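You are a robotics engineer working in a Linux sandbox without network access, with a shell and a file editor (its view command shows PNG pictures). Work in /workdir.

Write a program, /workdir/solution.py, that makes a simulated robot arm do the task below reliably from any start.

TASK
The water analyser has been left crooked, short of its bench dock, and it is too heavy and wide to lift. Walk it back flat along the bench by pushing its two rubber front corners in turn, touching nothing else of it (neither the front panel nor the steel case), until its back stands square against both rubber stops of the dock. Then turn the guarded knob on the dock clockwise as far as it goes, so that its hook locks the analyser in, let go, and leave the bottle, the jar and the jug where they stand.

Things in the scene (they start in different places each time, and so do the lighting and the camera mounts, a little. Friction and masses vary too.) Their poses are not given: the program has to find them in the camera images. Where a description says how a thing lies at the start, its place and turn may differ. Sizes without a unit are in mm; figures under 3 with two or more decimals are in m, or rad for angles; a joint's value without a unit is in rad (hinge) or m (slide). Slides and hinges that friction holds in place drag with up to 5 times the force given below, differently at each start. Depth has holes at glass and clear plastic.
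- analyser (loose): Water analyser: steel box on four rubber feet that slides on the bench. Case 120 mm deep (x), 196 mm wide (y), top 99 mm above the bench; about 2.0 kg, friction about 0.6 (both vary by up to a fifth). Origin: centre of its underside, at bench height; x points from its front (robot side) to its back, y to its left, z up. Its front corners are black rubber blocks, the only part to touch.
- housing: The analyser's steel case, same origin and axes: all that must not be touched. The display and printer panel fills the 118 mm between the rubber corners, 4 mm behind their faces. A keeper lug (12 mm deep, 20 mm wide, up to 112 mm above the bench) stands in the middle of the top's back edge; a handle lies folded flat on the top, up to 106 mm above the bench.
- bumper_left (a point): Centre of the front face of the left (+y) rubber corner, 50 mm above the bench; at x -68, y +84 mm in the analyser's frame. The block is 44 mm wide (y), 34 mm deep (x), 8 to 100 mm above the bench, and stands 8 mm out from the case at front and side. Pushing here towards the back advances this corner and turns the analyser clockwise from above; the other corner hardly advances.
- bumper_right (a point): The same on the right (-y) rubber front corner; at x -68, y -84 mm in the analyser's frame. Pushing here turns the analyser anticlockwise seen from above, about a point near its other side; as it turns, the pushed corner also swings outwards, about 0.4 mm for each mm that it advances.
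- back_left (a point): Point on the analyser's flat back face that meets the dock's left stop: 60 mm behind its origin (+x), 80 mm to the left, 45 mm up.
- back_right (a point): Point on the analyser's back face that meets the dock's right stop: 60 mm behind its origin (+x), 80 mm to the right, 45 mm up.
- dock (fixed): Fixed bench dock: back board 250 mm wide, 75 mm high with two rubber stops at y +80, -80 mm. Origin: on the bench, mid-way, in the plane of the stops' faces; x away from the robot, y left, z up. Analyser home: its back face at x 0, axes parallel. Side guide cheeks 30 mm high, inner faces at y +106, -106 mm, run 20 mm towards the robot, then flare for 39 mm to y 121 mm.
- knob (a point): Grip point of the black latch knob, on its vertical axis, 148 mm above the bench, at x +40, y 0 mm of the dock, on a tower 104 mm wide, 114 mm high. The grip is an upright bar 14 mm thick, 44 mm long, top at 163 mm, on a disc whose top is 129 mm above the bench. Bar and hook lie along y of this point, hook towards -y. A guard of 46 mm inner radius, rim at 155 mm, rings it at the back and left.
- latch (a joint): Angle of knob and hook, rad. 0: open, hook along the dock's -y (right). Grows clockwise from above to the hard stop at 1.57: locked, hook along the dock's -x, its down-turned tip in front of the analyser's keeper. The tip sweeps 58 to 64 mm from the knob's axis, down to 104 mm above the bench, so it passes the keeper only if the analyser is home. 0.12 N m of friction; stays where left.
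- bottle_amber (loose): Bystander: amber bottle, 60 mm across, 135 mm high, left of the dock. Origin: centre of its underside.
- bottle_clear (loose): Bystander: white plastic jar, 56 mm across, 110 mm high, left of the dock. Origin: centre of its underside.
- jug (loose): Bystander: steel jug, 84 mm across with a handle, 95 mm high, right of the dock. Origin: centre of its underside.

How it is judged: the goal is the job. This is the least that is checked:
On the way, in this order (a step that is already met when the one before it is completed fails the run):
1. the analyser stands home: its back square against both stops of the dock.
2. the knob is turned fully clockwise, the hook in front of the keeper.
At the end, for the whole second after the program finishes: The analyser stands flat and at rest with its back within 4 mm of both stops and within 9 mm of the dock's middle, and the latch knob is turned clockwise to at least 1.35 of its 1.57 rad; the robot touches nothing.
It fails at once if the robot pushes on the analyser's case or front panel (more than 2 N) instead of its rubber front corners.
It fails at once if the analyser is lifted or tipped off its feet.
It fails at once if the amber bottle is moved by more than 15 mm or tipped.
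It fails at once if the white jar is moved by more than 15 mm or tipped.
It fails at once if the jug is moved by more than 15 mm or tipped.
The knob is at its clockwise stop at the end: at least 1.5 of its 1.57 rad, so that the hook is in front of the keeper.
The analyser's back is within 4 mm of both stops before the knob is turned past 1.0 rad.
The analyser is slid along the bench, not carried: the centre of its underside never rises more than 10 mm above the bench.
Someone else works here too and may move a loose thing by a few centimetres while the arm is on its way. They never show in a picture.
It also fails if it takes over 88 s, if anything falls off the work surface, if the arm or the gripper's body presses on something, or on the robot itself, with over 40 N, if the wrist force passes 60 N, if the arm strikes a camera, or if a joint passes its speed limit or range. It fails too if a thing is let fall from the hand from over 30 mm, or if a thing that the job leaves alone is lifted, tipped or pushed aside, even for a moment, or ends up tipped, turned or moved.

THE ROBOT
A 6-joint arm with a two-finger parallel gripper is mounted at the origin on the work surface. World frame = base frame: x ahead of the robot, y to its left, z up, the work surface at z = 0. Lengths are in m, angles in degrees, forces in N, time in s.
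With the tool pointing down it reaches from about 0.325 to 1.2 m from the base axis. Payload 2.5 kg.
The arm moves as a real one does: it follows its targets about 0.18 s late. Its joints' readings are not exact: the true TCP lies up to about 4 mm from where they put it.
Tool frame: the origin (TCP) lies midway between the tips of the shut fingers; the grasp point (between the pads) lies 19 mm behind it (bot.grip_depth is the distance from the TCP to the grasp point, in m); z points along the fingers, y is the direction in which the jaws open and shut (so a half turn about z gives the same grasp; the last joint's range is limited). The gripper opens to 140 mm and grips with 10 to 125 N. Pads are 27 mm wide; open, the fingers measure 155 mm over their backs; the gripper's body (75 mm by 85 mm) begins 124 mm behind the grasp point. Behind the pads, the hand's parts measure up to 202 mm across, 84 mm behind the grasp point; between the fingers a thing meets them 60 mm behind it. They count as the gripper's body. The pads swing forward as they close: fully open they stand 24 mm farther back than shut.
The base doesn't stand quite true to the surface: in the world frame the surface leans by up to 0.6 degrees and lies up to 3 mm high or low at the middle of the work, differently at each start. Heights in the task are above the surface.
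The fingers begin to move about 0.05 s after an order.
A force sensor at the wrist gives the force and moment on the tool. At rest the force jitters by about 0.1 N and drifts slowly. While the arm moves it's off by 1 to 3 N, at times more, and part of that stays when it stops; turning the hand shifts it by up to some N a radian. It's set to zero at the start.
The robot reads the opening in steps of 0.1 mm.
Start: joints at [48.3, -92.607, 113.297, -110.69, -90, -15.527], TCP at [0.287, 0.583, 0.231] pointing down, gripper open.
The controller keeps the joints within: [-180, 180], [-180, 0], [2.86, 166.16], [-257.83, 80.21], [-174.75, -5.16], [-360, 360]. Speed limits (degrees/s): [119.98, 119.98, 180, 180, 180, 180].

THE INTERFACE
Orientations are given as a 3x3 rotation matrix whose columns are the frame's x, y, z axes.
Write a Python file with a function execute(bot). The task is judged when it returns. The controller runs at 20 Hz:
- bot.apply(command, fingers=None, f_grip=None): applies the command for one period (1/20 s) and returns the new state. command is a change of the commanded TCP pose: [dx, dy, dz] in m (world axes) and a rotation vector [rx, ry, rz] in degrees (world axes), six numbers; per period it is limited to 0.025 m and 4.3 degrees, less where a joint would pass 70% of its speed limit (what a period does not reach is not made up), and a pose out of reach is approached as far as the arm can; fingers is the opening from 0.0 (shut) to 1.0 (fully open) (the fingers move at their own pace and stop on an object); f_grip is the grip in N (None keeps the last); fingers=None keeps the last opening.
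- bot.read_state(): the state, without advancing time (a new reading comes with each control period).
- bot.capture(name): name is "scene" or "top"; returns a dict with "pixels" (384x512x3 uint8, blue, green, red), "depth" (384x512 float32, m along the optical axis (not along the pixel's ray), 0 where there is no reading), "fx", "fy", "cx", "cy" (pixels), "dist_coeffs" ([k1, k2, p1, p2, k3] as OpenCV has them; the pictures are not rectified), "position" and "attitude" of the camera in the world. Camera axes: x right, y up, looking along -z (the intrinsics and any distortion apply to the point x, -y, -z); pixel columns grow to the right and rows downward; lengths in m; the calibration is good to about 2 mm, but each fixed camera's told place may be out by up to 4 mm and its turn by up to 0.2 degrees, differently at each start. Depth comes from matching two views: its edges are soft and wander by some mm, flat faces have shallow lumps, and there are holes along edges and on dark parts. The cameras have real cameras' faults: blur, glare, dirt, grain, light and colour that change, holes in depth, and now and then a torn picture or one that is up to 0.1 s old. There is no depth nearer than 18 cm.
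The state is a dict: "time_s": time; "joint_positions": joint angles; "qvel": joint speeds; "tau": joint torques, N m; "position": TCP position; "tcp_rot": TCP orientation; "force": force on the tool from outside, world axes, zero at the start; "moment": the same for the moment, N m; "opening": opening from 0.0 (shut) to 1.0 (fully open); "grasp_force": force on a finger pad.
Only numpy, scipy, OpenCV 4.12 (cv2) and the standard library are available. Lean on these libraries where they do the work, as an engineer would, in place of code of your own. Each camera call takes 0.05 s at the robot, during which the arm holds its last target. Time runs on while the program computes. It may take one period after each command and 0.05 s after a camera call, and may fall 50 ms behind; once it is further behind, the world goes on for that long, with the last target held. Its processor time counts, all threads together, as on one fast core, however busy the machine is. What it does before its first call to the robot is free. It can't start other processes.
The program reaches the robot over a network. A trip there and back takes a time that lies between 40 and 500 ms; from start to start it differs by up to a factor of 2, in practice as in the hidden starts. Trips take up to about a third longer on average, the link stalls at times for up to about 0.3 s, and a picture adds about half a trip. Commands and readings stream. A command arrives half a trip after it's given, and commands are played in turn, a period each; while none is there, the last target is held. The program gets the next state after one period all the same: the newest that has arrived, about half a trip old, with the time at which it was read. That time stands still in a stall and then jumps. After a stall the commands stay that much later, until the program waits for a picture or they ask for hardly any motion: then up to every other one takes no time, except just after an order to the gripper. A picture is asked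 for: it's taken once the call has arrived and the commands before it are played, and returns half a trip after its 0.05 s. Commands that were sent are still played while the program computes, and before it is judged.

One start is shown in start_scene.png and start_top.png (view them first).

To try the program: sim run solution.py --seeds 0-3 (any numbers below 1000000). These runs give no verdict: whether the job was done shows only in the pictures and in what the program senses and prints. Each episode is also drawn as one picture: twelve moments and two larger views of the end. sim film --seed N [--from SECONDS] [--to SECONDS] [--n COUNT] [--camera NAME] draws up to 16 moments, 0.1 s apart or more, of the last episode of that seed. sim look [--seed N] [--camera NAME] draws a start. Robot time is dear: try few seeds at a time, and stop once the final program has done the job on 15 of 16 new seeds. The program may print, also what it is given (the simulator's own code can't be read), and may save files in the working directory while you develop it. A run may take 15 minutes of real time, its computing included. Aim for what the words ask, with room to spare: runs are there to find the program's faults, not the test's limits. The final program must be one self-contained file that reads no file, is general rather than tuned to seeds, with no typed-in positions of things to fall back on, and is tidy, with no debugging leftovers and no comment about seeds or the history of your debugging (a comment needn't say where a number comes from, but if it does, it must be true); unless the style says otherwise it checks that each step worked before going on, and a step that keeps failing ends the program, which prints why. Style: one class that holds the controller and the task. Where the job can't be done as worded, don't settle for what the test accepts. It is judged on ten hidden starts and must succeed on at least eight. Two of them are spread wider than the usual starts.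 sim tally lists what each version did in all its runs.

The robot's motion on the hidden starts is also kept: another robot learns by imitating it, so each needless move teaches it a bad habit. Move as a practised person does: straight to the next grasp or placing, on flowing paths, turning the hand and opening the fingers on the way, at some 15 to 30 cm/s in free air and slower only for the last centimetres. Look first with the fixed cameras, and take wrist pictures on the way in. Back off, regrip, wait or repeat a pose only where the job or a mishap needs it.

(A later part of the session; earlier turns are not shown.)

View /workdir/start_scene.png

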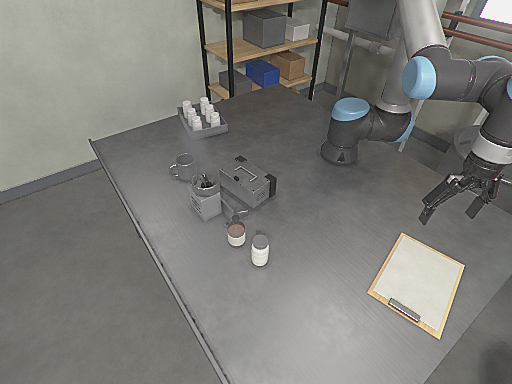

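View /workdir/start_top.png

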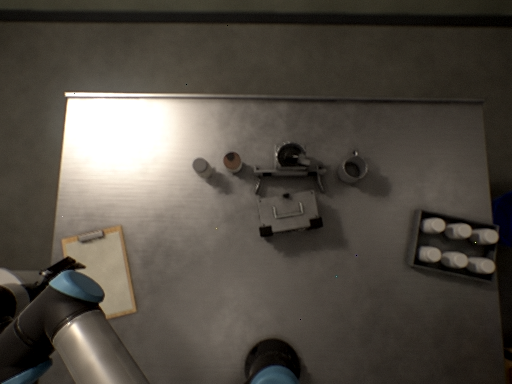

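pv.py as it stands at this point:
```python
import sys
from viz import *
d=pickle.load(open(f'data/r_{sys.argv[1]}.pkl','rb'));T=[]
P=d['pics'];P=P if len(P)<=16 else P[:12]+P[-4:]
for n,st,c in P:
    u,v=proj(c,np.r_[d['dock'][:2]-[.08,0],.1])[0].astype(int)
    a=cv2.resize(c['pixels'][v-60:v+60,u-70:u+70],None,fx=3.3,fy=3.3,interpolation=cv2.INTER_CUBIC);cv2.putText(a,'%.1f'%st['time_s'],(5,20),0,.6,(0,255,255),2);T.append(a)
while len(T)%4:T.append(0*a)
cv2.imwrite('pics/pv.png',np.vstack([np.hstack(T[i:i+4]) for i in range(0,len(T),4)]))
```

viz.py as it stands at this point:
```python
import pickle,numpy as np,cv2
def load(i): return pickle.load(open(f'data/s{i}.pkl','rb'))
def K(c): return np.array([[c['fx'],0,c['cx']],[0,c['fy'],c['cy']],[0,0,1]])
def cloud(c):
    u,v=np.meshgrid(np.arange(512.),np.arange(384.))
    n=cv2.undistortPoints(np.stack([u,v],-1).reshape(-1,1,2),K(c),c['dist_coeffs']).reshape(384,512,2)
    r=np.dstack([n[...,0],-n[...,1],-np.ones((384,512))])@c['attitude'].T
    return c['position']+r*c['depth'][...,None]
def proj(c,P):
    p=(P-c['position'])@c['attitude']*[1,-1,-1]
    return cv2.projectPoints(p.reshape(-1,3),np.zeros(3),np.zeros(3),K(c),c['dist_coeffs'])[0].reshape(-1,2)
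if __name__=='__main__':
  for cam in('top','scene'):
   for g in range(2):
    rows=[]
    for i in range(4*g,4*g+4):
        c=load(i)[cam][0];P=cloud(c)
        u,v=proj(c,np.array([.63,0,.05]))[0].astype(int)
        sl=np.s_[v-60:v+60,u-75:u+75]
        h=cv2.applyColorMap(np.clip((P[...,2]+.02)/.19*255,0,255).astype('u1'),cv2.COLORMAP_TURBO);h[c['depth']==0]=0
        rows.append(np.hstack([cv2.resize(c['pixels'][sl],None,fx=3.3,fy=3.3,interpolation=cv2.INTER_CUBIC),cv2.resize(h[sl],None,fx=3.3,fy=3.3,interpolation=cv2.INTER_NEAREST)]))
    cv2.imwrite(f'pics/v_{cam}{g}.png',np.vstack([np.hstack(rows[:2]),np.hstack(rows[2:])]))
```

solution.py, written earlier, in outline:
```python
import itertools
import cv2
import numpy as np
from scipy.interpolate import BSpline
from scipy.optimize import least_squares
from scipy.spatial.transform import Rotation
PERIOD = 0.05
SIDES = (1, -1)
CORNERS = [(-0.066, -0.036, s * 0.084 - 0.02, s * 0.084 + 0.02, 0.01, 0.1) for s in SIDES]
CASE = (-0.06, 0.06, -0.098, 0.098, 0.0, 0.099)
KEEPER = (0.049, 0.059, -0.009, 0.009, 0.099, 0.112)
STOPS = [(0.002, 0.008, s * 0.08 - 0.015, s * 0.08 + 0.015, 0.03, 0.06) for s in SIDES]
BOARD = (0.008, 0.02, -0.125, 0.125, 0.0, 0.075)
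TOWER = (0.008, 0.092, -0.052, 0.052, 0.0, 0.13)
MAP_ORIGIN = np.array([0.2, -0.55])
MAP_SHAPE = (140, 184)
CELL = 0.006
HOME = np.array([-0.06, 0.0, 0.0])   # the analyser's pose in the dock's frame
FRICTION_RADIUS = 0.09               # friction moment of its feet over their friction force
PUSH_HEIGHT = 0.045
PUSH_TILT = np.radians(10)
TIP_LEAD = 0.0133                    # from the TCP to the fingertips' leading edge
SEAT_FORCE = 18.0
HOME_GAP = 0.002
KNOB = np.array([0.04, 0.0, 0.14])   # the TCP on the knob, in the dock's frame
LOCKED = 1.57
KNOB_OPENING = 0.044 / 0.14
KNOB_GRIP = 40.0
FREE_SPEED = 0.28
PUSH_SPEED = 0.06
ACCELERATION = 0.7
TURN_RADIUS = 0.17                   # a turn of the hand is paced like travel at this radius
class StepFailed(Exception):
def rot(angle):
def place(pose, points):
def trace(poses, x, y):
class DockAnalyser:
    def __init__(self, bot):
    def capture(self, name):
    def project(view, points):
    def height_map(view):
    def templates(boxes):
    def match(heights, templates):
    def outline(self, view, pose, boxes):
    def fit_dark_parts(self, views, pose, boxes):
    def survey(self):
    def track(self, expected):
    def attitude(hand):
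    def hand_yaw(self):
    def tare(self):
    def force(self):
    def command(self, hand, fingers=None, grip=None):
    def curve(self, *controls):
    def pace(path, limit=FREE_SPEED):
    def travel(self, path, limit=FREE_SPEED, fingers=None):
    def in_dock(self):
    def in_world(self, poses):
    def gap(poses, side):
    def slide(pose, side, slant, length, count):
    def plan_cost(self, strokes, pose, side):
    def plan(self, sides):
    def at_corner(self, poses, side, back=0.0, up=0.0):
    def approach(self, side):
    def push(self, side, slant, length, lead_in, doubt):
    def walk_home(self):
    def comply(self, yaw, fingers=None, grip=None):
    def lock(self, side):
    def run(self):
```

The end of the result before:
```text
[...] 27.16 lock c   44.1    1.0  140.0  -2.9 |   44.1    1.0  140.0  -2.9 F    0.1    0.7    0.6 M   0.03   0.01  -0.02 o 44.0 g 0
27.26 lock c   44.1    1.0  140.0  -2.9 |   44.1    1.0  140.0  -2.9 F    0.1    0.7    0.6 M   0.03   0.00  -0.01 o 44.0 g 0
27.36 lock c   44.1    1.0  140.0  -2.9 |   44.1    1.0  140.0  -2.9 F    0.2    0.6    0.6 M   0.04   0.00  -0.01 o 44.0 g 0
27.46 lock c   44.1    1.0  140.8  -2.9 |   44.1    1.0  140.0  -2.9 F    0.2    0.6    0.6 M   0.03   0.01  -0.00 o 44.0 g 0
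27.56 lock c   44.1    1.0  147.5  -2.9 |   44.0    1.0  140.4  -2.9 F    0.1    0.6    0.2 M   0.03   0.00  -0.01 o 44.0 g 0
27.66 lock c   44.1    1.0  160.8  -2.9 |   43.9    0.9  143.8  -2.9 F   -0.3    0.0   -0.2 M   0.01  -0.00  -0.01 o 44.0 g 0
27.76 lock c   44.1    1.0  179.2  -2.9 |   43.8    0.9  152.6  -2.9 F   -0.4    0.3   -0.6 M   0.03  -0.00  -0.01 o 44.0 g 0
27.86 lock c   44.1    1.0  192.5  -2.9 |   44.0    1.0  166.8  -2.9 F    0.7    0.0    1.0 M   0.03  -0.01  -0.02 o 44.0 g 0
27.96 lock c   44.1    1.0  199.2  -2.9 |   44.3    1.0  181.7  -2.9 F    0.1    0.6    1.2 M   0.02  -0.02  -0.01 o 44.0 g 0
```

```bash
cd /workdir; python3 pv.py 0.41320; cat > hk.py <<'E'
from solution import *
from viz import load
class B:
    def __init__(s,d): s.d=d;s.j=0
    def read_state(s): return s.d['state']
    def capture(s,n): return s.d[n][s.j]
if __name__=='__main__':
  T=[]
  for i in range(8):
    b=B(load(i));c=DockAnalyser(b);c.survey();col=[]
    for j in range(3):
      b.j=j;v=c.capture('top');A=np.arange(-.3,.6,.02);out=[]
      for hw in(.006,.008,.01):
        sc=[]
        for a in A:
            fr=np.r_[place(c.dock,[.04,0]),c.dock[2]-a]
            P=np.array([[x,-r,.122] for x in(-hw-.003,-hw+.003,hw-.003,hw+.003) for r in np.arange(.026,.06,.003)])
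            g=cv2.remap(v['grey'],c.project(v,place(fr,P))[None].astype('f4'),None,1).reshape(4,-1).mean(1)
            sc.append(g@[-1,1,1,-1])
        out.append((round(A[np.argmax(sc)],2).item(),int(max(sc))))
      print(i,out,end=' ')
    print()
    g=np.dstack(np.meshgrid(.04-np.arange(-60,60,.33)/1e3,-np.arange(-60,80,.33)/1e3,indexing='ij'));g=np.dstack([g,np.full(g.shape[:2],.122)])
    a=cv2.remap(v['grey'],c.project(v,place(c.dock,g.reshape(-1,3))).reshape(*g.shape[:2],2).astype('f4'),None,cv2.INTER_CUBIC);a=cv2.cvtColor(np.clip(a/a.mean()*130,0,255).astype('u1'),8);a[2::30,2::30]=(0,0,255);a[182,::4]=(0,255,0);T.append(a)
  cv2.imwrite('pics/hk.png',np.vstack([np.hstack(T[:4]),np.hstack(T[4:])]))
E
python3 hk.py
```

View /workdir/pics/pv.png

View /workdir/pics/hk.png

```text
0 [(-0.02, 42), (-0.02, 48), (-0.02, 42)] 0 [(-0.02, 41), (-0.02, 47), (-0.02, 41)] 0 [(-0.02, 41), (-0.02, 48), (-0.04, 41)] 
1 [(0.16, 60), (0.14, 74), (0.14, 80)] 1 [(0.16, 61), (0.14, 74), (0.14, 80)] 1 [(0.16, 60), (0.14, 75), (0.14, 81)] 
2 [(0.06, 22), (0.06, 19), (0.58, 12)] 2 [(0.06, 25), (0.06, 23), (0.04, 12)] 2 [(0.08, 26), (0.06, 19), (0.58, 12)] 
3 [(0.06, 19), (0.06, 11), (0.52, 8)] 3 [(0.06, 20), (0.06, 12), (0.52, 8)] 3 [(0.06, 21), (0.06, 12), (0.52, 8)] 
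4 [(0.14, 29), (0.14, 29), (0.14, 18)] 4 [(0.14, 29), (0.14, 28), (0.14, 18)] 4 [(0.14, 27), (0.14, 27), (0.12, 18)] 
5 [(0.12, 38), (0.1, 43), (0.1, 38)] 5 [(0.12, 38), (0.1, 44), (0.1, 39)] 5 [(0.12, 38), (0.1, 44), (0.1, 39)] 
6 [(0.1, 35), (0.12, 47), (0.12, 46)] 6 [(0.12, 35), (0.12, 43), (0.12, 42)] 6 [(0.14, 34), (0.12, 43), (0.12, 42)] 
7 [(0.04, 33), (0.04, 36), (0.04, 29)] 7 [(0.04, 33), (0.04, 36), (0.04, 28)] 7 [(0.04, 33), (0.04, 36), (0.04, 28)]
```

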